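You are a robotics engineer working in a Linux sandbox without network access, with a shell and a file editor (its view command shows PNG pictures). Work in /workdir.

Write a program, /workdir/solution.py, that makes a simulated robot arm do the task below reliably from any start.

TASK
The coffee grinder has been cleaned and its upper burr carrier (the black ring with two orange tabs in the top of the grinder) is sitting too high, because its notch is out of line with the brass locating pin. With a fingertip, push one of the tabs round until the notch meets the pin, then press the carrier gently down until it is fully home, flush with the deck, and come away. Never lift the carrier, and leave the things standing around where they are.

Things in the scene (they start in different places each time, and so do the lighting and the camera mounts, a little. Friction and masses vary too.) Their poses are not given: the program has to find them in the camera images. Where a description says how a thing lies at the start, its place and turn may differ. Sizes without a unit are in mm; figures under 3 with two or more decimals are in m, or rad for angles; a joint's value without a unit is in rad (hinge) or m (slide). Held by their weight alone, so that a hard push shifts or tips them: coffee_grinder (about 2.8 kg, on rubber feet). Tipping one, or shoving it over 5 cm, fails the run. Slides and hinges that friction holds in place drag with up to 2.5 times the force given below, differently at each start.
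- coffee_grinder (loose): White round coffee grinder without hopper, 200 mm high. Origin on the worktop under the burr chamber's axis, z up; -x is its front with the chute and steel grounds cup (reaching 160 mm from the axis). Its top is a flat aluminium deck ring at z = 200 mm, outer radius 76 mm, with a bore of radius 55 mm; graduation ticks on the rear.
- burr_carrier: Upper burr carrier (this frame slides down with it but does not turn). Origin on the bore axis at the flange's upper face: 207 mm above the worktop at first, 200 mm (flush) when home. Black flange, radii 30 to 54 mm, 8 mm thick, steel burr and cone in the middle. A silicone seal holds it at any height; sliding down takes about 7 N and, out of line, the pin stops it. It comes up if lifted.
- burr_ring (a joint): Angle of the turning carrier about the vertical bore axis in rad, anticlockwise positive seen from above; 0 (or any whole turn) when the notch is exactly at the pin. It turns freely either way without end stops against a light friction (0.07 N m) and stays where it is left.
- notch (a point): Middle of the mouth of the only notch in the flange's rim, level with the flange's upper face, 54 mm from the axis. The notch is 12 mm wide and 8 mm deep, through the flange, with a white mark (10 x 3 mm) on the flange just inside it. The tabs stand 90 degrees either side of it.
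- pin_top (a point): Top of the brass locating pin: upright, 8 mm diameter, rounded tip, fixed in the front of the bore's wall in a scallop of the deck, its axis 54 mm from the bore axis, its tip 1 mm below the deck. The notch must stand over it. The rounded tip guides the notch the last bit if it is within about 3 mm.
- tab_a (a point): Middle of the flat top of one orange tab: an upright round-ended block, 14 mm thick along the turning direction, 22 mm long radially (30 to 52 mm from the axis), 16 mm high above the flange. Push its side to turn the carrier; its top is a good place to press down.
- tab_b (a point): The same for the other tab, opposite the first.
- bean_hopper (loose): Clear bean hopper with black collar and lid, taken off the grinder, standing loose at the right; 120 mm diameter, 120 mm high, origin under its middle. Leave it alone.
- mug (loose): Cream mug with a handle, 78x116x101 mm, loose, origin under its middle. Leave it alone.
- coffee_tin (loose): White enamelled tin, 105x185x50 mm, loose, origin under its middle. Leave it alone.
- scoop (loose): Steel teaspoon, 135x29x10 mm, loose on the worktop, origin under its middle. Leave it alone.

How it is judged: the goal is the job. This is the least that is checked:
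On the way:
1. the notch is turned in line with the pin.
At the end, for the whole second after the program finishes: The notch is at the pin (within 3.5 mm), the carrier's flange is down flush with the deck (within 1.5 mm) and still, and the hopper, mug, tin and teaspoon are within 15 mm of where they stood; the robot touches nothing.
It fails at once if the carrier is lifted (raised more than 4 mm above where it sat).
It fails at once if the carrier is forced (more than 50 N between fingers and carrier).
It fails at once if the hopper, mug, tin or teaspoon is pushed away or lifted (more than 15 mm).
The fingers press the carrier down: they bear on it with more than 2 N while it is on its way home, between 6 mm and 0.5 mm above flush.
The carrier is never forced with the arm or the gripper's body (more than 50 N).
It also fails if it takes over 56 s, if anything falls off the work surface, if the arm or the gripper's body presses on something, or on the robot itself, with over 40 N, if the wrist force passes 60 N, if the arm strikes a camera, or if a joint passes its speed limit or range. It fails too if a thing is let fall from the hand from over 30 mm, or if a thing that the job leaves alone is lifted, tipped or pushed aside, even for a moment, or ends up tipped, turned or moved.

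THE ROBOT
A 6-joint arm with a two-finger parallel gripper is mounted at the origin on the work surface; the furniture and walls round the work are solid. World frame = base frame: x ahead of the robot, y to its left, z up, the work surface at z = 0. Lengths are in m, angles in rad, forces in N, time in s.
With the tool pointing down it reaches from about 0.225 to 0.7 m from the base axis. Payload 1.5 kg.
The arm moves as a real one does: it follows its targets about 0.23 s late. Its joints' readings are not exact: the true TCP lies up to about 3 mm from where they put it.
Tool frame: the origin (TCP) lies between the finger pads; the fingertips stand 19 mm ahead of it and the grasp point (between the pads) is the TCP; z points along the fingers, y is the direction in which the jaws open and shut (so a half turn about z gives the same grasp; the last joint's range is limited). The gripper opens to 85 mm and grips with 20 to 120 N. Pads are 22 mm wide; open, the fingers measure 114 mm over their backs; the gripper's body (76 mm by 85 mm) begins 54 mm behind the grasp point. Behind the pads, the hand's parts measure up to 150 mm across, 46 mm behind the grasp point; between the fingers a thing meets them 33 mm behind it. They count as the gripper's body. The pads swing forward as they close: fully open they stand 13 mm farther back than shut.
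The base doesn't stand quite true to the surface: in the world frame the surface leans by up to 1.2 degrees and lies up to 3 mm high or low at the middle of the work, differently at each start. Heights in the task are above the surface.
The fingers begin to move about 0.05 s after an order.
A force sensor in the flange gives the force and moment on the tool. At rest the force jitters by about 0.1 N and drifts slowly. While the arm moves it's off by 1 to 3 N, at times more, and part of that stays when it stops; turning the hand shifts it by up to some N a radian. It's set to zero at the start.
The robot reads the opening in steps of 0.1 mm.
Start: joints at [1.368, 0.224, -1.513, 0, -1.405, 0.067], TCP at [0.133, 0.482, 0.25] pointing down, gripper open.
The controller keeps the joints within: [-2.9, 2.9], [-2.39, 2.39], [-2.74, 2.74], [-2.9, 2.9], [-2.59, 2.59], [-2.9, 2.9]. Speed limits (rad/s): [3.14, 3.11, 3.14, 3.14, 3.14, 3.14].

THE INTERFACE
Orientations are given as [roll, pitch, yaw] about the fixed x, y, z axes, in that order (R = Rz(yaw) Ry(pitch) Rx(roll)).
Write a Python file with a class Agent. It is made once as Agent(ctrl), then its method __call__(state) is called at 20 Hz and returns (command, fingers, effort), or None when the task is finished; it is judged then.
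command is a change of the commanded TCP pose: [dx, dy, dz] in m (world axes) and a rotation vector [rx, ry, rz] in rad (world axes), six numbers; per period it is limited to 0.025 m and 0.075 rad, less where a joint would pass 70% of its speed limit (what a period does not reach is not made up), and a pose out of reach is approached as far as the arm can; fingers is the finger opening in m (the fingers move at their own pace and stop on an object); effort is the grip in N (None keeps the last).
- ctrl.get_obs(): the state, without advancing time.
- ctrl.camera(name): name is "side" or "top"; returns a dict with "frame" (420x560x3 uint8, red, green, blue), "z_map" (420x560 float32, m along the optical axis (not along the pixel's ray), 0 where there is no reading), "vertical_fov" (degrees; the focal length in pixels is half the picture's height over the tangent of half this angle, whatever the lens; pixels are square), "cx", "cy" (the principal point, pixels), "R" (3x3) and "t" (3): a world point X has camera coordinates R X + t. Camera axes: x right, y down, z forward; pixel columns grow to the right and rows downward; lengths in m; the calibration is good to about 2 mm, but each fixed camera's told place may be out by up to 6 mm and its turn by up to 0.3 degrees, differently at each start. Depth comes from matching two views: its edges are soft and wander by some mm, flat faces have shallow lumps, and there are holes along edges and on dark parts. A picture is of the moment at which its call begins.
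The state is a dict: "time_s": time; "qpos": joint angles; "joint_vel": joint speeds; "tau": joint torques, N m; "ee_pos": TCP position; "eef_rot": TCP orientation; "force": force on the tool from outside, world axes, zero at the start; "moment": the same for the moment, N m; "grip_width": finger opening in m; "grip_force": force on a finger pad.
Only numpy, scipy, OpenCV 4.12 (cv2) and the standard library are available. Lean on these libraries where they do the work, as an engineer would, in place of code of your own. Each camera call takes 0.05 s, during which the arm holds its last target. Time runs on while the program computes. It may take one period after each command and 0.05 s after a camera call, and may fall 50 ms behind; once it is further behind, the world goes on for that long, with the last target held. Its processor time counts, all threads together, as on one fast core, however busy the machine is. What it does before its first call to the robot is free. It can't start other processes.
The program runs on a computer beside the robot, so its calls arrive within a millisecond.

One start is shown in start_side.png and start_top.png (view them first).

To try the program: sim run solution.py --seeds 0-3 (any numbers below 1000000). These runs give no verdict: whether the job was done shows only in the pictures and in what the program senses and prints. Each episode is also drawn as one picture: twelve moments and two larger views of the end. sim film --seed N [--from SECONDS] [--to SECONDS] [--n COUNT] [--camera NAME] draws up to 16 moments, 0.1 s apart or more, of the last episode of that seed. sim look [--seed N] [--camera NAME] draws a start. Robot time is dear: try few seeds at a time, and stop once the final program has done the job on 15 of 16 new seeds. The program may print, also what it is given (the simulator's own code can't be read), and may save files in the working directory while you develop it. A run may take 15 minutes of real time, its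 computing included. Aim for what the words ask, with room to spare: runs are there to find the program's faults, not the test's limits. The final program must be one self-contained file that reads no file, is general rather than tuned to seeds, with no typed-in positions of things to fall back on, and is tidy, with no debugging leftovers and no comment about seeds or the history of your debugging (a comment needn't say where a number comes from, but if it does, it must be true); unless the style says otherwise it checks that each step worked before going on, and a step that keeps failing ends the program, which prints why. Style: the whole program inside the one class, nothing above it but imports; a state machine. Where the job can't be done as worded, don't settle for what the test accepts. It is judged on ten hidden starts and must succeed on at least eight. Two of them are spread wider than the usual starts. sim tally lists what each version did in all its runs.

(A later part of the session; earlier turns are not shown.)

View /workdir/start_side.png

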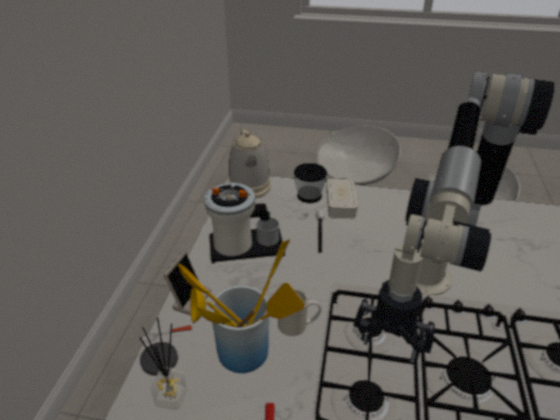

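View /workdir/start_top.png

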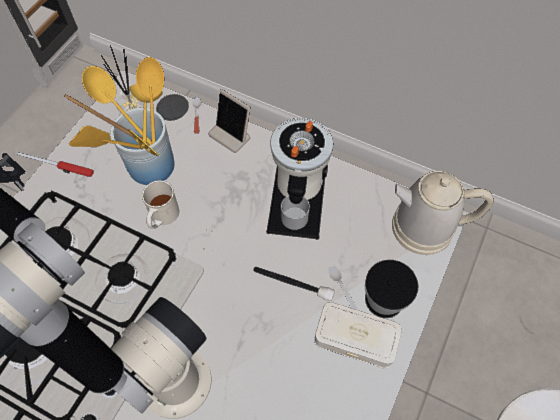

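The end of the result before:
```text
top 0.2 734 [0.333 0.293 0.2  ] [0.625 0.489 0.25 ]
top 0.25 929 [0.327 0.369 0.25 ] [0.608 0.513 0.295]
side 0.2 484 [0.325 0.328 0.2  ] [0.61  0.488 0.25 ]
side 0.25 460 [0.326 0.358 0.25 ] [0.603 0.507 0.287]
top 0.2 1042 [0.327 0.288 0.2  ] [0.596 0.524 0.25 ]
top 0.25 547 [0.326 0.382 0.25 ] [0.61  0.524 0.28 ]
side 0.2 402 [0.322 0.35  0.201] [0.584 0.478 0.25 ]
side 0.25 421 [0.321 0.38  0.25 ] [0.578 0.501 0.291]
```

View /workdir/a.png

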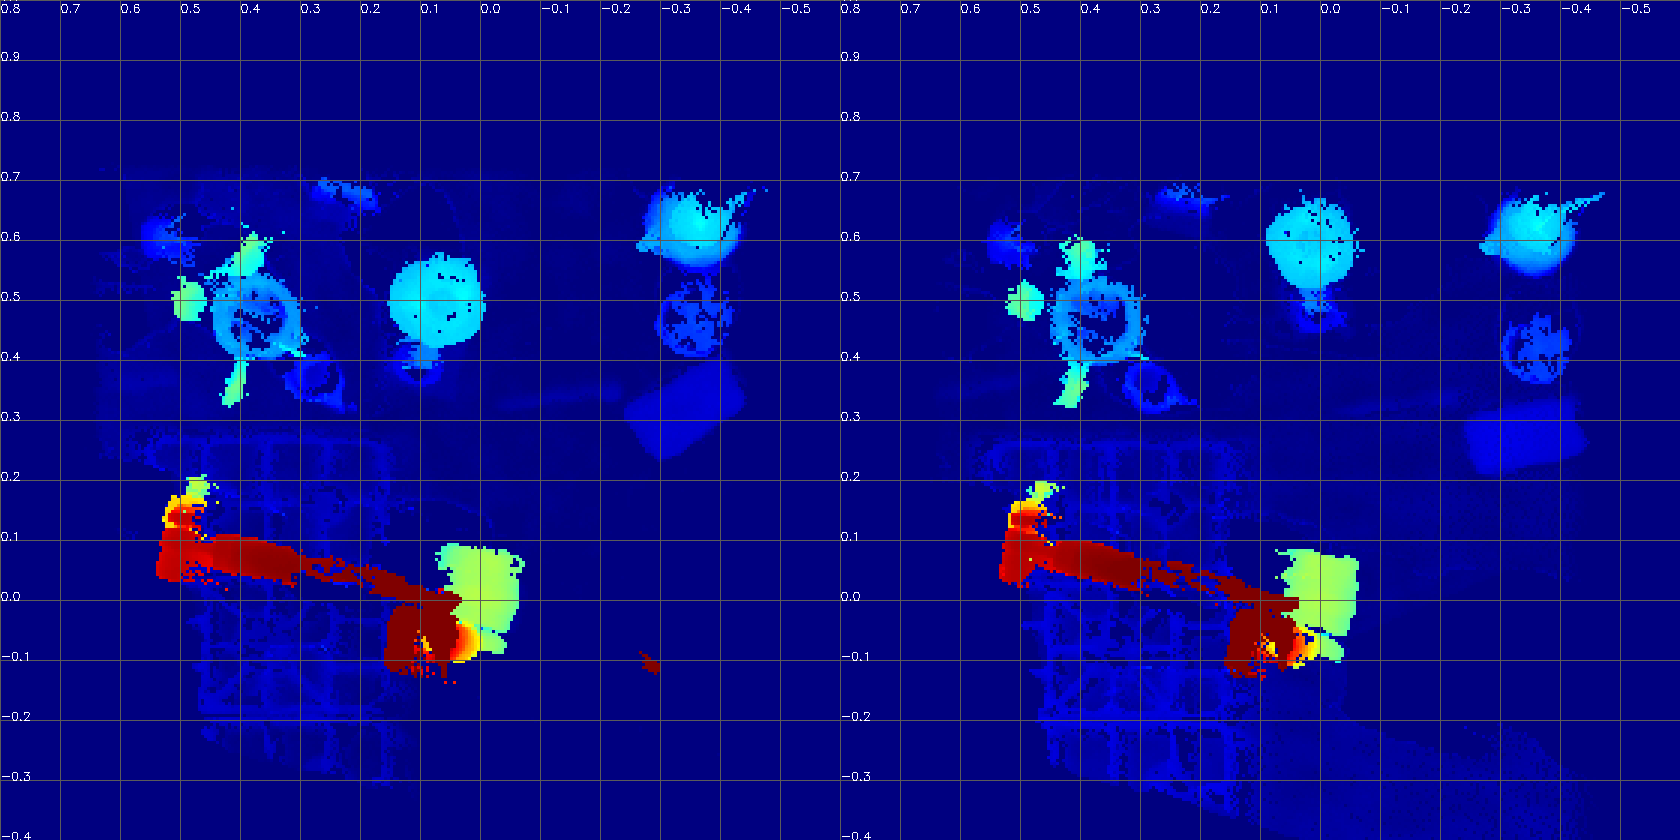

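```bash
cd /workdir; cat > per.py <<'E'
import numpy as np, pickle, glob, cv2, time
from scipy.optimize import least_squares
class V:
    def __init__(s,shots):
        c=shots[0]; s.rgb=np.mean([k['frame'] for k in shots],0).astype(np.float32)
        z=np.array([k['z_map'] for k in shots]); s.z=np.where(z.min(0)>0,z.mean(0),0)
        f=210/np.tan(np.radians(c['vertical_fov'])/2); s.K=np.array([[f,0,c['cx']],[0,f,c['cy']],[0,0,1]])
        s.R=c['R'];s.t=c['t'];s.eye=-s.R.T@s.t
    def rays(s,uv):
        uv=np.asarray(uv,float); return np.concatenate([uv,np.ones(uv.shape[:-1]+(1,))],-1)@np.linalg.inv(s.K).T@s.R
    def plane(s):
        v,u=np.mgrid[0:420:4,0:560:4]; P=s.eye+s.rays(np.stack([u,v],-1))*s.z[::4,::4,None]
        P=P[(s.z[::4,::4]>0)]; P=P[(abs(P[:,2])<.03)&(P[:,0]>.15)&(P[:,0]<.7)&(abs(P[:,1])<.45)]
        A=np.c_[P[:,:2]-[.5,0],np.ones(len(P))]; k=np.ones(len(P),bool)
        for tol in(.012,.008,.005,.004,.004):
            w=np.linalg.lstsq(A[k],P[k,2],rcond=None)[0]; k=abs(A@w-P[:,2])<tol
        s.w=w; n=np.array([-w[0],-w[1],1]); n/=np.linalg.norm(n); x=np.cross([0,1,0],n); x/=np.linalg.norm(x)
        s.B=np.c_[x,np.cross(n,x),n]; s.o=np.array([.5,0,w[2]])-s.B@[.5,0,0]; s.e=(s.eye-s.o)@s.B
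    def lift(s,uv,h):
        d=s.rays(uv)@s.B; return (s.e+d*((h-s.e[2])/d[...,2:]))[...,:2]
    def sample(s,xy,h):
        X=np.concatenate([xy,np.full(xy.shape[:-1]+(1,),h)],-1)@s.B.T+s.o
        p=(X@s.R.T+s.t)@s.K.T; uv=(p[...,:2]/p[...,2:]).astype(np.float32)
        return cv2.remap(s.rgb,uv,None,cv2.INTER_LINEAR)
def U(a): return np.stack([np.cos(a),np.sin(a)],-1)
def tabs(v):
    hsv=cv2.cvtColor(v.rgb/255,cv2.COLOR_RGB2HSV)
    m=((hsv[...,0]>8)&(hsv[...,0]<32)&(hsv[...,1]>.55)&(hsv[...,2]>.2)).astype(np.uint8)
    n,l,st,ce=cv2.connectedComponentsWithStats(m)
    c=[]
    for i in range(1,n):
        if not 20<st[i,4]<250: continue
        z=v.z[(l==i)&(v.z>0)]
        if len(z) and abs((v.eye+v.rays(ce[i])*np.median(z))[2]-.21)>.04: continue
        g=cv2.dilate((l==i).astype(np.uint8),np.ones((3,3),np.uint8))>0
        vv,uu=np.nonzero(g); p=v.rgb[g]; w=np.clip(p[:,0]-p[:,1]-15,0,None); w=np.minimum(w,np.percentile(w[w>0],50))
        c.append(v.lift([np.average(uu,weights=w),np.average(vv,weights=w)],.2155))
    best=min(((abs(np.linalg.norm(a-b)-.082),i,j) for i,a in enumerate(c) for j,b in enumerate(c[:i])))
    return c[best[1]],c[best[2]],len(c)
def rim(v,c,h=.207):
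    th=np.linspace(0,2*np.pi,120,endpoint=False); u=U(th); off=np.linspace(-.006,.006,25)
    for it in range(2):
        sh=(v.e[:2]-c)*(h-.2)/(v.e[2]-.2)
        al=u@sh; r=np.maximum(.054,al+np.sqrt(.055**2-sh@sh+al**2))
        p=v.sample(c+u[:,None]*(r[:,None]+off)[...,None],h); g=p.mean(-1)
        lo=np.median(g[:,0]); hi=np.median(g[:,-1])
        ok=(abs(g[:,0]-lo)<.2*(hi-lo))&(abs(g[:,-1]-hi)<.25*(hi-lo))&((p[...,0]-p[...,2]).max(1)<40)
        e=off[-1]-np.trapezoid(np.clip((g-lo)/(g[:,-1:]-lo+1e-6),0,1),off,axis=1)
        A=np.c_[u,np.ones(120)][ok]
        f=least_squares(lambda x:A@x-e[ok],np.zeros(3),jac=lambda x:A,loss='cauchy',f_scale=.0004); c=c+f.x[:2]
    return c,f.x[2],ok.sum(),np.median(abs(f.fun))
def mark(v,c,a):
    th=np.radians(np.linspace(-12,12,49)); r=np.linspace(.037,.044,8); res=[]
    for b in(a+np.pi/2,a-np.pi/2):
        g=v.sample(c+U(b+th)[:,None]*r[None,:,None],.207).mean((1,2)); g=g-np.percentile(g,25); w=np.clip(g-.25*g.max(),0,None)
        res.append((g.max(),b,b+np.average(th,weights=w+1e-9)))
    return sorted(res)[::-1]
def pin(v,c):
    th=np.radians(np.arange(90,270,.5)); r=np.linspace(.050,.062,25)
    p=v.sample(c+U(th)[:,None]*r[None,:,None],.197)
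    y=(p[...,0]+p[...,1])/2-p[...,2]; 
    return p,th,r
if __name__=='__main__':
  ims=[]
  for fn in sorted(glob.glob('data/c*.pkl')):
    d=pickle.load(open(fn,'rb')); print(fn)
    for n in('top','side'):
        t=time.time(); v=V(d[n]); v.plane(); a,b,k=tabs(v); c,dr,nok,res=rim(v,(a+b)/2); ang=np.arctan2(*(a-b)[::-1]); m=mark(v,c,ang)
        W=v.B@[*c,.207]+v.o; ray=W-v.eye; W2=v.eye+ray*(.207-v.eye[2])/ray[2]
        print(n,'plane',np.degrees(v.w[:2]).round(2),(v.w[2]*1e3).round(1),'n',k,'sep %.1f'%(np.linalg.norm(a-b)*1e3),'W',(W*1e3).round(1),(W2*1e3).round(1)[:2],'mid-c',(((a+b)/2-c)*1e3).round(1),'dr %.2f %d %.2f'%(dr*1e3,nok,res*1e3),'mark %.0f %.0f  %.1f %.1f'%(m[0][0],m[1][0],np.degrees(m[0][1])%360,np.degrees(m[0][2])%360),'%.3f'%(time.time()-t))
        if n=='top':
            p,th,r=pin(v,c); ims.append(cv2.resize(p.transpose(1,0,2)[...,::-1],None,fx=4,fy=4))
            y=(p[...,0]+p[...,1])/2-p[...,2]; i=np.unravel_index(np.argmax((p[...,1]-p[...,2])-(p[...,0]-p[...,1]).clip(0)*.7),y.shape); print('   pin',np.degrees(th[i[0]]),r[i[1]],p[i], 'deck',np.median(p[:,-1],0))
  cv2.imwrite('a.png',np.vstack(ims))
E
python3 per.py
```

View /workdir/a.png

```text
data/c0_22572.pkl
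top plane [0.15 1.05] 4.1 n 3 sep 81.6 W [498.5  64.1 212.3] [501.7  66.1] mid-c [-0.4 -0. ] dr -1.05 93 0.27 mark 186 1  14.1 13.7 0.035
   pin 165.0 0.055 [179.77637 132.98535  68.58008] deck [195.91528 199.0498  205.51514]
side plane [0.17 1.12] -2.7 n 2 sep 80.5 W [499.9  76.4 205.9] [499.6  77.7] mid-c [-0.1  2.2] dr -1.32 100 0.27 mark 20 2  14.0 12.5 0.013
data/c1_22593.pkl
top plane [-1.17  0.18] -3.1 n 3 sep 81.8 W [597.5  13.  202. ] [594.2  11.5] mid-c [-1.  -0.9] dr -1.13 107 0.24 mark 100 1  294.1 294.5 0.018
   pin 182.0 0.054 [146.60156 109.78906  58.25   ] deck [170.83008 178.22119 167.05261]
side plane [-1.27 -0.27] 3.0 n 2 sep 79.8 W [597.6  11.4 207.8] [598.   10.3] mid-c [ 0.3 -0.3] dr -1.26 62 0.18 mark 39 3  293.8 294.2 0.019
data/c2_23268.pkl
top plane [-0.13  0.86] 5.4 n 2 sep 81.5 W [533.4  74.8 213.4] [537.3  77.2] mid-c [-1.   0.2] dr -1.19 105 0.27 mark 148 1  75.0 74.5 0.017
   pin 161.5 0.055 [169.76953 132.41602  72.34961] deck [221.74194 215.22998 212.5221 ]
side plane [-0.27  0.85] -8.8 n 2 sep 81.6 W [527.9  77.6 199.2] [524.9  87.4] mid-c [-0.4  0.7] dr -1.02 90 0.30 mark 40 2  75.9 74.7 0.016
data/c3_23765.pkl
top plane [0.92 0.18] -0.7 n 2 sep 81.4 W [619.9  23.4 208.4] [620.9  23.8] mid-c [-1.3  0. ] dr -1.05 107 0.26 mark 115 1  81.5 81.0 0.017
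   pin 179.0 0.0545 [142.875  107.875   55.1875] deck [193.1095  190.07031 192.44922]
side plane [1.19 0.09] 7.2 n 2 sep 80.8 W [617.9  31.7 216.7] [623.   18.7] mid-c [ 0.1 -0.7] dr -1.23 84 0.19 mark 30 3  81.8 80.7 0.019
data/c4_22782.pkl
top plane [-0.07  1.21] -8.1 n 3 sep 82.2 W [615.9 -14.1 198.5] [609.9 -16.7] mid-c [-0.9 -0.4] dr -0.76 106 0.30 mark 134 1  108.3 108.5 0.016
   pin 168.5 0.055 [181.48438 145.04688  78.15625] deck [173.45898 181.70996 193.84204]
side plane [0.09 1.25] 5.0 n 2 sep 78.9 W [ 6.073e+02 -2.000e-01  2.122e+02] [609.6  -7.2] mid-c [ 0.5 -0.2] dr -1.44 70 0.41 mark 51 2  109.0 108.5 0.015
data/c5_23180.pkl
top plane [-1.14 -0.08] -0.8 n 3 sep 82.0 W [622.1 -32.7 203.8] [619.9 -33.5] mid-c [-1.  -0.4] dr -1.07 106 0.30 mark 134 1  138.3 137.9 0.017
   pin 181.0 0.055 [161.5166   125.3125    62.217285] deck [185.9336  182.65369 194.7417 ]
side plane [-1.04 -0.04] -4.2 n 2 sep 81.5 W [629.5 -37.8 200.5] [626.4 -28.7] mid-c [1.  0.1] dr -0.74 76 0.32 mark 27 3  138.3 138.4 0.019
[ WARN:0@0.644] global loadsave.cpp:1063 imwrite_ Unsupported depth image for selected encoder is fallbacked to CV_8U.
```

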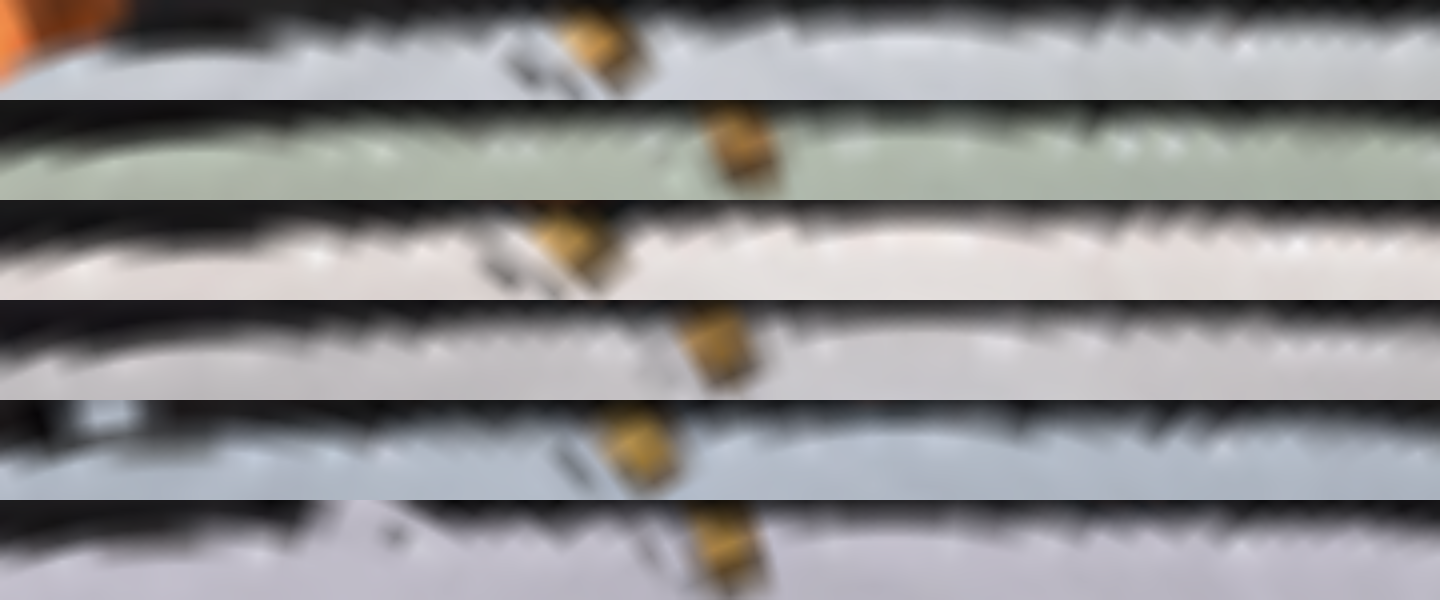

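```bash
cd /workdir; cat > solution.py <<'E'
from itertools import combinations
from types import SimpleNamespace

import cv2
import numpy as np
from scipy.optimize import least_squares
from scipy.spatial.transform import Rotation


class Agent:
    """Turns the grinder's burr carrier onto its pin and presses it home.

    survey -> approach -> plan -> lower -> push -> inspect -> plan (again, until
    in line) -> press -> verify -> done. Any state may go to abort.

    Each state is a generator that yields one command per period and returns the
    name of the next state. Angles come from the top camera and the height from
    touch. The cameras' offset from the hand is learnt from where each push
    really leaves the tab.
    """

    # The grinder, in m; heights are above the worktop.
    DECK_Z = 0.200
    FLANGE_Z = 0.207
    PIN_BALL_Z = 0.195
    BORE_R = 0.055
    FLANGE_R = 0.054
    TAB_R = 0.041
    TAB_HEIGHT = 0.016
    TAB_HALF = 0.007
    STROKE = FLANGE_Z - DECK_Z

    # The shut fingers, in m.
    TIP_AHEAD = 0.019
    TIP_HALF = 0.0075

    # Motion and limits.
    DT = 0.05
    TRAVEL_Z = 0.37
    TRAVEL_RADIUS = 0.38
    SKIM = 0.005                      # fingertips above the flange while pushing
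    HOVER = 0.030                     # fingertips above the flange to clear the tabs
    IN_LINE = np.radians(1.0)
    TOUCH_FORCE = 3.0
    PUSH_FORCE = 12.0
    PRESS_FORCE = 26.0
    MAX_PUSHES = 6
    MAX_RETRIES = 2
    DEADLINE = 52.0

    class Failure(Exception):
        """A step has failed for good."""

    def __init__(self, ctrl):
        self.ctrl = ctrl
        self.obs = ctrl.get_obs()
        self.target = self.pose()     # commanded fingertip x, y, z and yaw
        self.worktop = {}             # the worktop's frame as each camera sees it
        self.seen = None              # latest reading of the top camera
        self.pins = []                # all readings of the pin's angle
        self.centre = None            # bore axis at flange height, in the hand's coordinates
        self.centre_cov = np.eye(2) * 0.005 ** 2
        self.height_known = False
        self.tab = self.goal = self.sense = None
        self.last_push = None
        self.pushes = 0
        self.retries = {}
        self.reason = None
        self.state = "survey"
        self.steps = self.survey()

    def __call__(self, state):
        self.obs = state
        if state["time_s"] > self.DEADLINE and self.state not in ("verify", "abort", "done"):
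            self.fail("out of time")
        while self.state != "done":
            try:
                return next(self.steps), 0.0, 40.0
            except StopIteration as finished:
                self.enter(finished.value)
            except self.Failure as failure:
                self.fail(str(failure))
        return None

    def enter(self, state):
        self.state = state
        if state != "done":
            self.steps = getattr(self, state)()

    def fail(self, why):
        self.reason = f"{self.state}: {why}"
        self.enter("abort")

    def retry(self, why):
        """Count a setback, and give up if it keeps coming back."""
        self.retries[why] = self.retries.get(why, 0) + 1
        if self.retries[why] > self.MAX_RETRIES:
            raise self.Failure(why)
        print(f"{self.state}: {why}; trying again")

    # ------------------------------------------------------------------ states

    def survey(self):
        """Find the carrier and the pin; both cameras vote on the grinder's place."""
        self.seen = self.read_carrier("top")
        if self.seen is None or self.seen.notch is None or self.seen.pin is None:
            self.retry("cannot see the carrier, its mark and the pin")
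            yield from self.hold(0.2)
            return "survey"
        self.pins.append(self.seen.pin)
        self.centre = self.seen.world.copy()
        side = self.read_carrier("side")
        if side is not None and np.linalg.norm(side.world - self.centre) < 0.035:
            self.centre = (self.centre + side.world) / 2
        return "approach"

    def approach(self):
        """Swing round towards the grinder, high and close to the base."""
        start = self.target.copy()
        bearing = np.linspace(np.arctan2(start[1], start[0]),
                              np.arctan2(self.centre[1], self.centre[0]) + 0.25, 6)
        tab, _, _ = self.choose_tab()
        yaw = np.linspace(start[3], self.yaw_for(tab), 8)
        path = [[*self.TRAVEL_RADIUS * self.unit(b), self.TRAVEL_Z - 0.03, y]
                for b, y in zip(bearing, yaw[1:])]
        path.append([*self.centre[:2] + self.TAB_R * self.unit(tab), self.centre[2] + 0.08, yaw[-1]])
        yield from self.follow(path, 0.35)
        if self.obs["grip_width"] > 0.003:
            raise self.Failure("the fingers did not shut")
        return "plan"

    def plan(self):
        """Pick the tab and the next push, or go on to pressing when in line."""
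        self.tab, self.goal, turn = self.choose_tab()
        if abs(turn) < self.IN_LINE and self.height_known:
            return "press"
        if self.pushes >= self.MAX_PUSHES:
            raise self.Failure(f"the notch is still {np.degrees(turn):.1f} degrees off the pin")
        self.sense = 1.0 if turn >= 0 else -1.0
        if self.pushes == 0:
            self.goal -= self.sense * min(abs(turn) / 2, np.radians(14))
        return "lower"
        yield

    def lower(self):
        """Bring the fingertips down behind the tab; the first time, feel for the flange."""
        gap = np.radians(9 if self.pushes else 22) + np.radians(8) * self.retries.get("hit the tab", 0)
        start = self.tab - self.sense * gap
        above = self.beside_tab(start, self.HOVER)
        yield from self.go(above, 0.25)
        zero = self.obs["force"][2]

        def touched():
            return self.obs["force"][2] - zero > self.TOUCH_FORCE

        if self.height_known:
            blocked = yield from self.follow([self.beside_tab(start, self.SKIM)], 0.04, touched)
        else:
            if not (yield from self.creep(self.centre[2] - 0.015, 0.010, touched)):
                raise self.Failure("felt no flange")
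            height = self.pose()[2]
            blocked = height - self.centre[2] > 0.7 * self.TAB_HEIGHT
            if not blocked:
                self.centre[2], self.height_known = height, True
                yield from self.spring_back()
                yield from self.follow([self.beside_tab(start, self.SKIM)], 0.04)
        if blocked:
            yield from self.spring_back()
            yield from self.follow([above], 0.08)
            self.retry("hit the tab")
            return "lower"
        self.tab = start
        yield from self.hold(0.3)
        return "push"

    def push(self):
        """Sweep the fingertips round the bore, flat against the tab's side."""
        zero = np.array(self.obs["force"])

        def jammed():
            return np.linalg.norm(self.obs["force"] - zero) > self.PUSH_FORCE

        arc = [self.beside_tab(a, self.SKIM) for a in np.linspace(self.tab, self.goal, 40)]
        self.pushes += 1
        stuck = yield from self.follow(arc, 0.035 if self.pushes == 1 else 0.015, jammed)
        if stuck:
            yield from self.spring_back()
            self.last_push = None
        else:
            yield from self.hold(0.5)
            self.last_push = self.pose()
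        radial = self.unit(self.target[3] + np.pi)
        away = self.target + [*0.004 * self.sense * np.array([radial[1], -radial[0]]), 0, 0]
        yield from self.follow([away], 0.03)
        yield from self.follow([[*away[:2], self.centre[2] + self.HOVER, away[3]]], 0.12)
        if stuck:
            self.retry("the carrier will not turn")
        return "inspect"

    def inspect(self):
        """Stand clear, read the angles again and learn from the last push."""
        before = self.seen.notch
        yield from self.look()
        moved = abs(self.wrap(self.seen.notch - before)) > np.radians(0.5)
        if self.last_push is not None:
            self.learn_offset(moved)
        print(f"push {self.pushes}: notch {np.degrees(self.misalignment()):+.1f} degrees from the pin")
        return "plan"

    def press(self):
        """Press on the tab's top until the carrier stops against its seat."""
        top = self.centre[2] + self.TAB_HEIGHT
        spot = np.array([*self.centre[:2] + self.TAB_R * self.unit(self.tab),
                         top + 0.012, self.yaw_for(self.tab)])
        yield from self.go(spot, 0.25)
        yield from self.follow([spot - [0, 0, 0.008, 0]], 0.04)
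        yield from self.hold(0.3)
        zero = self.obs["force"][2]

        def load():
            return self.obs["force"][2] - zero

        yield from self.creep(top - self.STROKE - 0.008, 0.004, lambda: load() > self.PRESS_FORCE)
        print(f"press: {load():.0f} N, {1000 * (top - self.pose()[2]):.1f} mm")
        yield from self.spring_back()
        yield from self.follow([spot + [0, 0, 0.005, 0]], 0.08)
        return "verify"

    def verify(self):
        """Come away and check in the picture that the carrier went down."""
        before = self.seen
        yield from self.look()
        drop = self.sunk(before, self.seen)
        print(f"verify: down {1000 * drop:.1f} mm, notch {np.degrees(self.misalignment()):+.1f}")
        return "done"

    def abort(self):
        print("stopped in", self.reason)
        yield from self.spring_back()
        if self.centre is not None:
            clear = self.target.copy()
            clear[2] = max(clear[2], self.centre[2] + 0.06)
            yield from self.follow([clear], 0.1)
            yield from self.hold(0.3)
        return "done"

    # ---------------------------------------------------------------- geometry

    @staticmethod
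    def unit(angle):
        return np.stack([np.cos(angle), np.sin(angle)], -1)

    @staticmethod
    def wrap(angle):
        return (angle + np.pi) % (2 * np.pi) - np.pi

    def misalignment(self):
        return self.wrap(self.seen.notch - np.mean(self.pins))

    def choose_tab(self):
        """Angle now, angle wanted and turn of the tab whose way leads past the robot's side."""
        pin, turn = np.mean(self.pins), -self.misalignment()
        if self.pushes:
            side = np.sign(self.goal - pin)
        else:
            side = 1.0 if turn >= 0 else -1.0
        goal = pin + side * np.pi / 2
        return goal - turn, goal, turn

    @staticmethod
    def yaw_for(tab):
        """Hand's yaw that lays the pads' width along a tab."""
        return tab - np.pi

    def beside_tab(self, angle, height):
        """Fingertip pose that just touches the trailing side of a tab standing at angle."""
        xy = (self.centre[:2] + self.TAB_R * self.unit(angle)
              - self.sense * (self.TAB_HALF + self.TIP_HALF) * self.unit(angle + np.pi / 2))
        return np.array([*xy, self.centre[2] + height, self.yaw_for(angle)])

    def learn_offset(self, moved):
        """Kalman update of the bore's place: the tab was left touching the fingertips."""
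        tab, _, _ = self.choose_tab()
        along = self.unit(tab + np.pi / 2)
        error = along @ (self.last_push[:2] - self.beside_tab(tab, 0)[:2])
        if abs(error) > 0.02:
            self.retry("the tab did not follow the fingers")
            return
        if not moved:
            error = min(self.sense * error, 0) * self.sense - self.sense * 0.001
        self.centre_cov += np.eye(2) * 0.0007 ** 2
        gain = self.centre_cov @ along / (along @ self.centre_cov @ along + 0.0003 ** 2)
        self.centre[:2] += gain * error
        self.centre_cov -= np.outer(gain, along @ self.centre_cov)

    # ------------------------------------------------------------------ motion

    def pose(self):
        """Measured fingertip x, y, z and yaw."""
        x, y, z = self.obs["ee_pos"]
        return np.array([x, y, z - self.TIP_AHEAD, self.obs["eef_rot"][2]])

    def step_to(self, pose):
        change = np.asarray(pose, float) - self.target
        self.target = self.target + change
        return np.array([*change[:3], 0.0, 0.0, change[3]])

    def hold(self, seconds):
        for _ in range(round(seconds / self.DT)):
            yield np.zeros(6)

    def follow(self, path, speed, stop=None, turn_rate=1.2, ramp=0.3):
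        """Follow a polyline with eased ends; True if stop() cut it short."""
        path = np.vstack([self.target, path])
        legs = np.diff(path, axis=0)
        times = np.maximum(np.linalg.norm(legs[:, :3], axis=1) / speed, abs(legs[:, 3]) / turn_rate)
        times = np.r_[0, np.cumsum(times + 1e-9)]
        pace = np.convolve(np.ones(int(np.ceil(times[-1] / self.DT))), np.ones(round(ramp / self.DT)))
        for t in np.cumsum(pace) / pace.sum() * times[-1]:
            if stop is not None and stop():
                return True
            yield self.step_to([np.interp(t, times, column) for column in path.T])
        return False

    def go(self, pose, speed):
        """Move through free space and make up whatever the arm fell short by."""
        for _ in range(3):
            yield from self.follow([pose], speed)
            yield from self.hold(0.3)
            for _ in range(20):
                if np.abs(self.obs["joint_vel"]).max() < 0.015:
                    break
                yield from self.hold(self.DT)
            miss = self.pose() - pose
            if np.linalg.norm(miss[:3]) < 0.001 and abs(miss[3]) < 0.01:
                return
            self.target = self.pose()
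        raise self.Failure("the arm does not reach its target")

    def creep(self, floor, speed, stop):
        """Go straight down until stop(); False if the floor comes first."""
        while not stop():
            if self.target[2] < floor:
                return False
            yield self.step_to(self.target - [0, 0, speed * self.DT, 0])
        return True

    def spring_back(self):
        """Take back the lead that the target has over the arm."""
        lead = np.clip(self.pose() - self.target, -0.01, 0.01)
        yield self.step_to(self.target + lead + [0, 0, 0.001, 0])

    def look(self):
        """Lift the hand out of the top camera's way and read the carrier."""
        offset = np.array([-0.02, 0.08, 0.08])
        while True:
            yield from self.follow([[*self.centre + offset, self.target[3]]], 0.25)
            yield from self.hold(0.3)
            seen = self.read_carrier("top")
            if seen is not None and seen.notch is not None:
                break
            self.retry("cannot see the carrier")
            offset += [-0.02, 0.02, 0.03]
        self.seen = seen
        if seen.pin is not None and abs(seen.pin - np.mean(self.pins)) < np.radians(5):
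            self.pins.append(seen.pin)

    # ------------------------------------------------------------------ vision

    def read_carrier(self, name):
        """Bore centre, notch angle and pin angle from one camera, or None."""
        view = self.take_view(name)
        for a, b in self.tab_pairs(view):
            centre = self.fit_rim(view, (a + b) / 2)
            if centre is not None:
                return SimpleNamespace(
                    world=view.origin + view.axes @ [*centre, self.FLANGE_Z],
                    tabs=(a + b) / 2, eye=view.eye,
                    notch=self.find_notch(view, centre, np.arctan2(*(a - b)[::-1])),
                    pin=self.find_pin(view, centre))
        return None

    def take_view(self, name, count=3):
        """Average a few pictures and express the camera in the worktop's frame."""
        shots = [self.ctrl.camera(name) for _ in range(count)]
        shot = shots[0]
        depths = np.array([s["z_map"] for s in shots])
        depth = np.where(depths.min(0) > 0, depths.mean(0), 0)
        focal = depth.shape[0] / 2 / np.tan(np.radians(shot["vertical_fov"]) / 2)
        lens = np.array([[focal, 0, shot["cx"]], [0, focal, shot["cy"]], [0, 0, 1]])
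        to_pixel, eye = lens @ shot["R"], -np.transpose(shot["R"]) @ shot["t"]
        if name not in self.worktop:
            v, u = np.nonzero(depth[::4, ::4])
            rays = np.c_[4 * u, 4 * v, np.ones(len(u))] @ np.linalg.inv(to_pixel).T
            self.worktop[name] = self.fit_worktop(eye + rays * depth[4 * v, 4 * u, None])
        origin, axes = self.worktop[name]
        return SimpleNamespace(
            rgb=sum(s["frame"].astype(np.float32) for s in shots) / count, depth=depth,
            origin=origin, axes=axes, eye=(eye - origin) @ axes,
            to_pixel=to_pixel @ axes, to_ray=np.linalg.inv(to_pixel @ axes))

    @staticmethod
    def fit_worktop(points):
        """Origin and axes of the plane through the worktop within the arm's reach."""
        x, y, z = points.T
        points = points[(abs(z) < 0.03) & (x > 0.15) & (x < 0.7) & (abs(y) < 0.45)]
        rows = np.c_[points[:, :2], np.ones(len(points))]
        keep = np.ones(len(points), bool)
        for tolerance in (0.012, 0.008, 0.005, 0.004, 0.004):
            plane = np.linalg.lstsq(rows[keep], points[keep, 2], rcond=None)[0]
            keep = abs(rows @ plane - points[:, 2]) < tolerance
        return np.array([0, 0, plane[2]]), Rotation.from_rotvec([plane[1], -plane[0], 0]).as_matrix()

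    @staticmethod
    def sample(view, xy, height):
        """Colours of a grid of points on a level plane."""
        points = np.concatenate([xy, np.full(xy.shape[:-1] + (1,), height)], -1)
        pixels = (points - view.eye) @ view.to_pixel.T
        pixels = (pixels[..., :2] / pixels[..., 2:]).astype(np.float32)
        return cv2.remap(view.rgb, pixels, None, cv2.INTER_LINEAR)

    def polar(self, view, centre, angles, radii, height):
        return self.sample(view, centre + self.unit(angles)[:, None] * radii[..., None], height)

    def tab_pairs(self, view):
        """Pairs of orange blobs at the tabs' height and spacing, likeliest first."""
        hue, saturation, value = cv2.split(cv2.cvtColor(view.rgb / 255, cv2.COLOR_RGB2HSV))
        orange = (hue > 8) & (hue < 32) & (saturation > 0.55) & (value > 0.15)
        count, labels, stats, _ = cv2.connectedComponentsWithStats(orange.astype(np.uint8))
        height = self.FLANGE_Z + self.TAB_HEIGHT / 2
        spots = []
        for label in range(1, count):
            if not 15 < stats[label, cv2.CC_STAT_AREA] < 250:
                continue
            v, u = np.nonzero(cv2.dilate((labels == label).astype(np.uint8), np.ones((3, 3), np.uint8)))
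            weight = np.clip(view.rgb[v, u, 0] - view.rgb[v, u, 1] - 15, 1e-3, None)
            weight = np.minimum(weight, np.median(weight[labels[v, u] == label]))
            ray = view.to_ray @ [np.average(u, weights=weight), np.average(v, weights=weight), 1]
            depths = view.depth[v, u][view.depth[v, u] > 0]
            if len(depths) and abs(view.eye[2] + ray[2] * np.percentile(depths, 25) - height) > 0.05:
                continue
            spots.append((view.eye + ray * (height - view.eye[2]) / ray[2])[:2])

        def misfit(pair):
            return abs(np.linalg.norm(pair[0] - pair[1]) - 2 * self.TAB_R)

        return sorted((p for p in combinations(spots, 2) if misfit(p) < 0.008), key=misfit)

    def fit_rim(self, view, centre):
        """Fit the outline of the black flange and bore against the bright deck."""
        angles = np.linspace(0, 2 * np.pi, 120, endpoint=False)
        spokes, across = self.unit(angles), np.linspace(-0.006, 0.006, 25)
        for _ in range(2):
            shift = (view.eye[:2] - centre) * self.STROKE / (view.eye[2] - self.DECK_Z)
            along = spokes @ shift
            bore = along + np.sqrt(self.BORE_R ** 2 - shift @ shift + along ** 2)
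            radii = np.maximum(self.FLANGE_R, bore)[:, None] + across
            colours = self.polar(view, centre, angles, radii, self.FLANGE_Z)
            grey = colours.mean(-1)
            dark, bright = np.median(grey[:, 0]), np.median(grey[:, -1])
            clean = ((abs(grey[:, 0] - dark) < 0.2 * (bright - dark))
                     & (abs(grey[:, -1] - bright) < 0.25 * (bright - dark))
                     & ((colours[..., 0] - colours[..., 2]).max(1) < 0.3 * bright))
            if bright < 1.5 * dark or clean.sum() < 45:
                return None
            share = np.clip((grey[clean] - dark) / (grey[clean, -1:] - dark), 0, 1)
            edge = across[-1] - np.trapezoid(share, across, axis=1)
            rows = np.c_[spokes[clean], np.ones(len(edge))]
            fit = least_squares(lambda x: rows @ x - edge, np.zeros(3), lambda x: rows,
                                loss="cauchy", f_scale=0.0004)
            centre = centre + fit.x[:2]
        return centre if np.median(abs(fit.fun)) < 0.001 else None

    def find_notch(self, view, centre, tab_line):
        """The notch is square to the tabs, on the side of the white mark."""
        spread, radii = np.radians(np.linspace(-12, 12, 49)), np.linspace(0.037, 0.044, 8)
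        sides = []
        for angle in (tab_line + np.pi / 2, tab_line - np.pi / 2):
            grey = self.polar(view, centre, angle + spread, radii, self.FLANGE_Z).mean((1, 2))
            grey -= np.percentile(grey, 25)
            weight = np.clip(grey - grey.max() / 4, 1e-6, None)
            sides.append((grey.max(), angle, np.average(spread, weights=weight)))
        (blank, _, _), (contrast, angle, mark) = sorted(sides)
        if contrast < max(15, 3 * blank):
            return None
        return angle + 0.3 * mark

    def find_pin(self, view, centre):
        """Angle of the brass spot on the half of the bore that faces the robot."""
        angles, radii = np.radians(np.arange(90, 270, 0.5)), np.linspace(0.047, 0.061, 29)
        colours = self.polar(view, centre, angles, radii, self.PIN_BALL_Z)
        colours /= np.median(colours[:, -1], axis=0)
        red, green, blue = cv2.split(colours)
        brass = cv2.blur(green - blue - 0.7 * np.clip(red - green, 0, None), (7, 7))
        peak = np.argmax(brass.max(1))
        if brass.max() < 0.04:
            return None
        near = abs(angles - angles[peak]) < np.radians(8)
        weight = ((red + green) / 2 - blue)[near]
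        weight = np.clip(weight - 0.15 * weight.max(), 0, 0.45 * weight.max())
        return np.average(angles[near], weights=weight.sum(1))

    def sunk(self, before, after):
        """How far the tabs went down between two readings, from their parallax."""
        towards = before.eye[:2] - before.tabs
        return (after.tabs - before.tabs) @ towards / (towards @ towards) * (before.eye[2] - self.FLANGE_Z)
E
cat > wrap.txt <<'E'

_A=Agent
import pickle,os
class Agent(_A):
    def __init__(s,c):
        s.log=[];s.views=[];s.tag='%05d'%int(abs(c.camera('top')['t'][0])*1e5)
        super().__init__(c)
    def enter(s,st):
        print('  t=%.1f %s'%(s.obs['time_s'],st), None if s.centre is None else (s.centre*1e3).round(1), np.degrees(s.pins).round(1))
        super().enter(st)
    def take_view(s,n,count=3):
        v=super().take_view(n,count); s.views.append((n,v)); return v
    def __call__(s,st):
        r=super().__call__(st)
        s.log.append((s.state,st,s.target.copy()))
        if r is None:
            print('tag',s.tag); pickle.dump((s.log,s.views),open('/workdir/data/r%s.pkl'%s.tag,'wb'))
        return r
E
cat > off.py <<'E'
import pickle,glob,numpy as np,time
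from solution import Agent
for fn in sorted(glob.glob('data/c*.pkl')):
    d=pickle.load(open(fn,'rb'))
    class C:
        i=0
        def get_obs(s): return d['st']
        def camera(s,n): s.i+=1; return d[n][s.i%4]
    a=Agent(C())
    for n in('top','side'):
        t=time.time();r=a.read_carrier(n); print(fn,n,(r.world*1e3).round(1),r.notch and round(np.degrees(r.notch)%360,1),r.pin and round(np.degrees(r.pin),1),round(time.time()-t,3))
E
python3 off.py; cat solution.py wrap.txt > dev.py; sim run dev.py --seeds 0
```

```text
data/c0_22572.pkl top [498.6  64.1 212.2] 13.9 163.3 0.026
data/c0_22572.pkl side [500.   76.2 205.9] 13.6 166.0 0.015
data/c1_22593.pkl top [597.5  13.  201.9] 294.2 181.8 0.019
data/c1_22593.pkl side [597.6  11.7 208.1] 293.8 240.5 0.015
data/c2_23268.pkl top [533.3  74.8 213.5] 74.9 159.5 0.016
data/c2_23268.pkl side [527.9  77.7 199.3] 75.5 163.2 0.013
data/c3_23765.pkl top [619.7  23.3 208.7] 81.4 178.6 0.013
data/c3_23765.pkl side [618.   31.7 216.7] 81.4 182.4 0.012
data/c4_22782.pkl top [615.9 -14.1 198.4] 108.4 168.7 0.013
data/c4_22782.pkl side [ 6.074e+02 -4.000e-01  2.122e+02] 108.8 242.1 0.014
data/c5_23180.pkl top [622.1 -32.7 203.8] 138.2 179.8 0.016
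data/c5_23180.pkl side [629.7 -38.2 200.2] 138.4 183.6 0.013
seed 0: ran (7.15 s)
  peaks (forces smoothed over 0.04 s; joint_speed as a share of its limit): {'wrist_N': 2.06, 'joint_speed': 0.29}
  printed:
      t=0.1 approach [530.6  76.3 206.5] [159.5]
      t=2.5 plan [530.6  76.3 206.5] [159.5]
      t=2.5 lower [530.6  76.3 206.5] [159.5]
      t=4.9 abort [530.6  76.3 206.5] [159.5]
    stopped in lower: the arm does not reach its target
      t=5.8 done [530.6  76.3 206.5] [159.5]
    tag 23268
seed 0 drawn, picture: /workdir/pics/film_7_0.png
1 run
```

```bash
cd /workdir; cat > lg.py <<'E'
import pickle,sys,numpy as np
np.set_printoptions(suppress=True,linewidth=200)
log,v=pickle.load(open('data/r%s.pkl'%sys.argv[1],'rb'))
a,b,k=float(sys.argv[2]),float(sys.argv[3]),int(sys.argv[4])
for s,st,t in log[::k]:
    if a<=st['time_s']<=b: print('%.2f'%st['time_s'],s,(t[:3]*1e3).round(1),round(t[3],3),((st['ee_pos']-[0,0,.019])*1e3).round(1),st['eef_rot'].round(3),st['force'].round(1),round(abs(st['joint_vel']).max(),3),round(st['grip_width'],4))
E
python3 lg.py 23268 0 6 2
```

```text
0.05 approach [132.6 479.6 232.6] 1.297 [133.2 481.7 230.7] [-3.142  0.001  1.301] [-0. -0.  0.] 0.003 0.0854
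0.45 approach [129.8 469.5 242.3] 1.277 [133.2 481.7 230.7] [-3.142  0.001  1.301] [ 0.1 -0.1  0. ] 0.003 0.0799
0.55 approach [124.8 451.2 259.6] 1.242 [133.2 481.7 231.6] [-3.141 -0.001  1.298] [-0.2  0.4 -1.7] 0.083 0.0662
0.65 approach [118.  426.8 282.6] 1.195 [132.2 476.5 239.1] [-3.141 -0.003  1.283] [-0.1  2.3 -0.2] 0.326 0.0516
0.75 approach [111.3 402.5 305.7] 1.148 [129.1 462.6 251.8] [-3.141 -0.002  1.256] [-1.4  0.  -0.2] 0.535 0.0362
0.85 approach [104.6 378.1 328.8] 1.1 [123.9 443.4 270.6] [-3.141 -0.002  1.218] [ 1.3 -1.  -0.3] 0.672 0.0202
0.95 approach [117.8 360.  340. ] 1.02 [117.7 421.3 292.6] [-3.141 -0.003  1.175] [ 0.  -0.9 -1.3] 0.706 0.0047
1.05 approach [149.8 348.  340. ] 0.909 [111.5 398.  315.3] [-3.14  -0.005  1.13 ] [ 0.4 -0.2  0.1] 0.664 0.0
1.15 approach [180.5 333.1 340. ] 0.798 [114.4 378.3 332.6] [-3.139 -0.01   1.071] [ 0.5 -0.8  0.7] 0.404 0.0
1.25 approach [209.8 315.4 340. ] 0.687 [133.8 362.9 339.7] [-3.138 -0.011  0.983] [ 1.  -1.   0.8] 0.711 0.0
1.35 approach [237.3 295.3 340. ] 0.576 [160.7 348.1 341.6] [-3.138 -0.008  0.88 ] [ 1.9  0.1 -2.2] 0.834 0.0
1.45 approach [263.  272.6 340. ] 0.465 [189.4 331.8 342.2] [-3.139 -0.007  0.771] [ 3.3 -3.  -0.5] 0.878 0.0
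1.55 approach [286.5 247.9 340. ] 0.354 [217.8 313.4 342.6] [-3.139 -0.007  0.661] [ 4.1 -0.7 -0. ] 0.891 0.0
1.65 approach [307.6 221.  340. ] 0.243 [244.8 292.4 342.8] [-3.138 -0.007  0.55 ] [ 5.7 -1.2  0.4] 0.9 0.0
1.75 approach [326.3 192.5 340. ] 0.132 [270.1 269.2 342.8] [-3.138 -0.007  0.439] [ 5.  -2.1 -1.2] 0.901 0.0
1.85 approach [342.3 162.2 340. ] 0.021 [293.2 243.8 342.8] [-3.138 -0.007  0.328] [ 7.2 -4.9 -0.9] 0.901 0.0
1.95 approach [364.4 139.9 334.9] -0.062 [314.  216.4 342.8] [-3.138 -0.006  0.217] [ 8.3 -4.8 -1.3] 0.9 0.0
2.05 approach [394.2 127.4 323.5] -0.11 [332.  187.3 342.6] [-3.138 -0.006  0.107] [ 8.7 -6.3  0.2] 0.885 0.0
2.15 approach [424.  115.  312.1] -0.157 [348.1 160.  340. ] [-3.141 -0.001  0.014] [ 4.2 -7.  -0.3] 0.764 0.0
2.25 approach [453.8 102.6 300.7] -0.205 [372.3 142.  333.1] [-3.141 -0.001 -0.057] [ 6.4 -8.2  1.4] 0.641 0.0
2.35 approach [476.1  93.2 292.2] -0.24 [400.3 127.8 323.5] [-3.141 -0.001 -0.116] [ 6.5 -8.6 -1.1] 0.653 0.0
2.45 approach [488.5  88.  287.4] -0.26 [428.8 114.9 312.9] [ 3.141  0.    -0.166] [ 6.4 -7.6 -0.7] 0.67 0.0
2.55 lower [491.4  87.6 285.3] -0.273 [454.  103.8 302.9] [ 3.141  0.002 -0.207] [ 7.2 -9.3 -0.5] 0.558 0.0
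2.65 lower [493.2  90.7 279.3] -0.319 [471.9  95.6 295.3] [ 3.14   0.003 -0.235] [ 7.5 -9.7 -0.7] 0.356 0.0
2.75 lower [496.6  96.1 268.6] -0.401 [482.2  91.6 290.2] [ 3.14   0.002 -0.26 ] [ 6.9 -9.2 -0.8] 0.206 0.0
2.85 lower [501.1 103.5 254.3] -0.511 [488.1  91.6 284.9] [ 3.141  0.    -0.298] [  6.4 -10.8   0.4] 0.486 0.0
2.95 lower [504.4 109.  243.6] -0.593 [493.4  93.2 278.1] [-3.14  -0.002 -0.365] [  6.5 -10.6   1.1] 0.806 0.0
3.05 lower [506.3 112.  237.6] -0.639 [499.5  97.8 269.4] [-3.136 -0.007 -0.451] [  6.8 -12.2   0.8] 0.922 0.0
3.15 lower [506.6 112.6 236.5] -0.648 [503.3 103.2 258.2] [-3.136 -0.006 -0.532] [  6.  -11.4  -1. ] 0.784 0.0
3.25 lower [506.6 112.6 236.5] -0.648 [505.7 107.3 249.5] [-3.136 -0.004 -0.593] [  5.8 -12.3   0.2] 0.501 0.0
3.35 lower [506.6 112.6 236.5] -0.648 [507.1 109.6 244.9] [-3.136 -0.004 -0.626] [  4.9 -13.2   0. ] 0.241 0.0
3.45 lower [506.6 112.6 236.5] -0.648 [507.5 110.9 242.2] [-3.137 -0.003 -0.641] [  4.5 -12.4   0.4] 0.104 0.0
3.55 lower [506.6 112.6 236.5] -0.648 [507.3 111.7 239.9] [-3.139 -0.002 -0.646] [  4.8 -12.2  -0.6] 0.045 0.0
3.65 lower [506.6 112.6 236.5] -0.648 [507.  112.3 238.6] [-3.14  -0.001 -0.648] [  4.9 -12.5  -0.8] 0.017 0.0
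3.75 lower [506.9 112.5 237.7] -0.648 [506.9 112.6 238. ] [-3.141 -0.001 -0.648] [  5.1 -12.3  -1.1] 0.009 0.0
3.85 lower [506.8 112.6 237.1] -0.648 [506.8 112.8 237.5] [-3.141 -0.    -0.648] [  5.1 -12.8  -0.3] 0.006 0.0
3.95 lower [506.6 112.6 236.5] -0.648 [506.7 112.9 237. ] [-3.141 -0.    -0.648] [  4.8 -12.4  -0.4] 0.012 0.0
4.05 lower [506.6 112.6 236.5] -0.648 [506.6 112.9 236.3] [-3.141 -0.    -0.648] [  4.9 -12.1  -0.3] 0.014 0.0
4.15 lower [506.6 112.6 236.5] -0.648 [506.5 113.  235.7] [-3.142  0.    -0.648] [  5.  -12.   -0.1] 0.011 0.0
4.25 lower [506.6 112.6 236.5] -0.648 [506.4 113.  235.4] [-3.142  0.    -0.648] [  5.5 -12.1  -0. ] 0.007 0.0
4.35 lower [506.5 112.9 235.7] -0.648 [506.4 113.  235.3] [-3.142  0.    -0.648] [  5.3 -12.3  -0.4] 0.004 0.0
4.45 lower [506.6 112.8 236.1] -0.648 [506.4 113.  235.3] [-3.142  0.    -0.648] [  5.3 -12.1  -0.5] 0.002 0.0
4.55 lower [506.6 112.6 236.5] -0.648 [506.4 113.  235.3] [-3.142  0.    -0.648] [  5.3 -12.   -0.3] 0.002 0.0
4.65 lower [506.6 112.6 236.5] -0.648 [506.4 113.  235.3] [-3.142  0.    -0.648] [  5.4 -12.   -0.5] 0.001 0.0
4.75 lower [506.6 112.6 236.5] -0.648 [506.4 113.  235.3] [-3.142  0.    -0.648] [  5.3 -12.3  -0.3] 0.003 0.0
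4.85 lower [506.6 112.6 236.5] -0.648 [506.4 113.  235.3] [-3.142  0.    -0.648] [  5.3 -12.3  -0.6] 0.002 0.0
4.95 abort [506.4 113.  237. ] -0.648 [506.4 113.  235.3] [-3.142  0.    -0.648] [  5.3 -12.   -0.5] 0.002 0.0
5.05 abort [506.4 113.  240.6] -0.648 [506.4 113.  235.3] [-3.142  0.    -0.648] [  5.1 -12.2  -0.4] 0.003 0.0
5.15 abort [506.4 113.  247.1] -0.648 [506.  112.9 235.4] [ 3.141  0.001 -0.648] [  4.4 -12.6  -1.1] 0.065 0.0
5.25 abort [506.4 113.  255.7] -0.648 [505.9 112.9 237.8] [ 3.139  0.002 -0.648] [  4.9 -13.7  -0.5] 0.093 0.0
5.35 abort [506.4 113.  262.1] -0.648 [506.2 113.  242.5] [ 3.138  0.002 -0.648] [  5.2 -12.1  -0. ] 0.143 0.0
5.45 abort [506.4 113.  265.7] -0.648 [506.5 113.1 248.6] [ 3.137  0.003 -0.648] [  4.9 -12.8  -0.4] 0.164 0.0
5.55 abort [506.4 113.  266.5] -0.648 [506.8 113.1 256. ] [ 3.138  0.002 -0.648] [  5.3 -11.8   0.6] 0.138 0.0
5.65 abort [506.4 113.  266.5] -0.648 [506.9 113.2 262.1] [ 3.14   0.001 -0.647] [  4.5 -12.5   0.1] 0.086 0.0
5.75 abort [506.4 113.  266.5] -0.648 [506.8 113.1 265.3] [ 3.141  0.    -0.647] [  5.7 -12.8   0. ] 0.038 0.0
5.85 done [506.4 113.  266.5] -0.648 [506.6 113.1 266.4] [ 3.141  0.    -0.647] [  5.4 -12.1  -0.7] 0.018 0.0
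```

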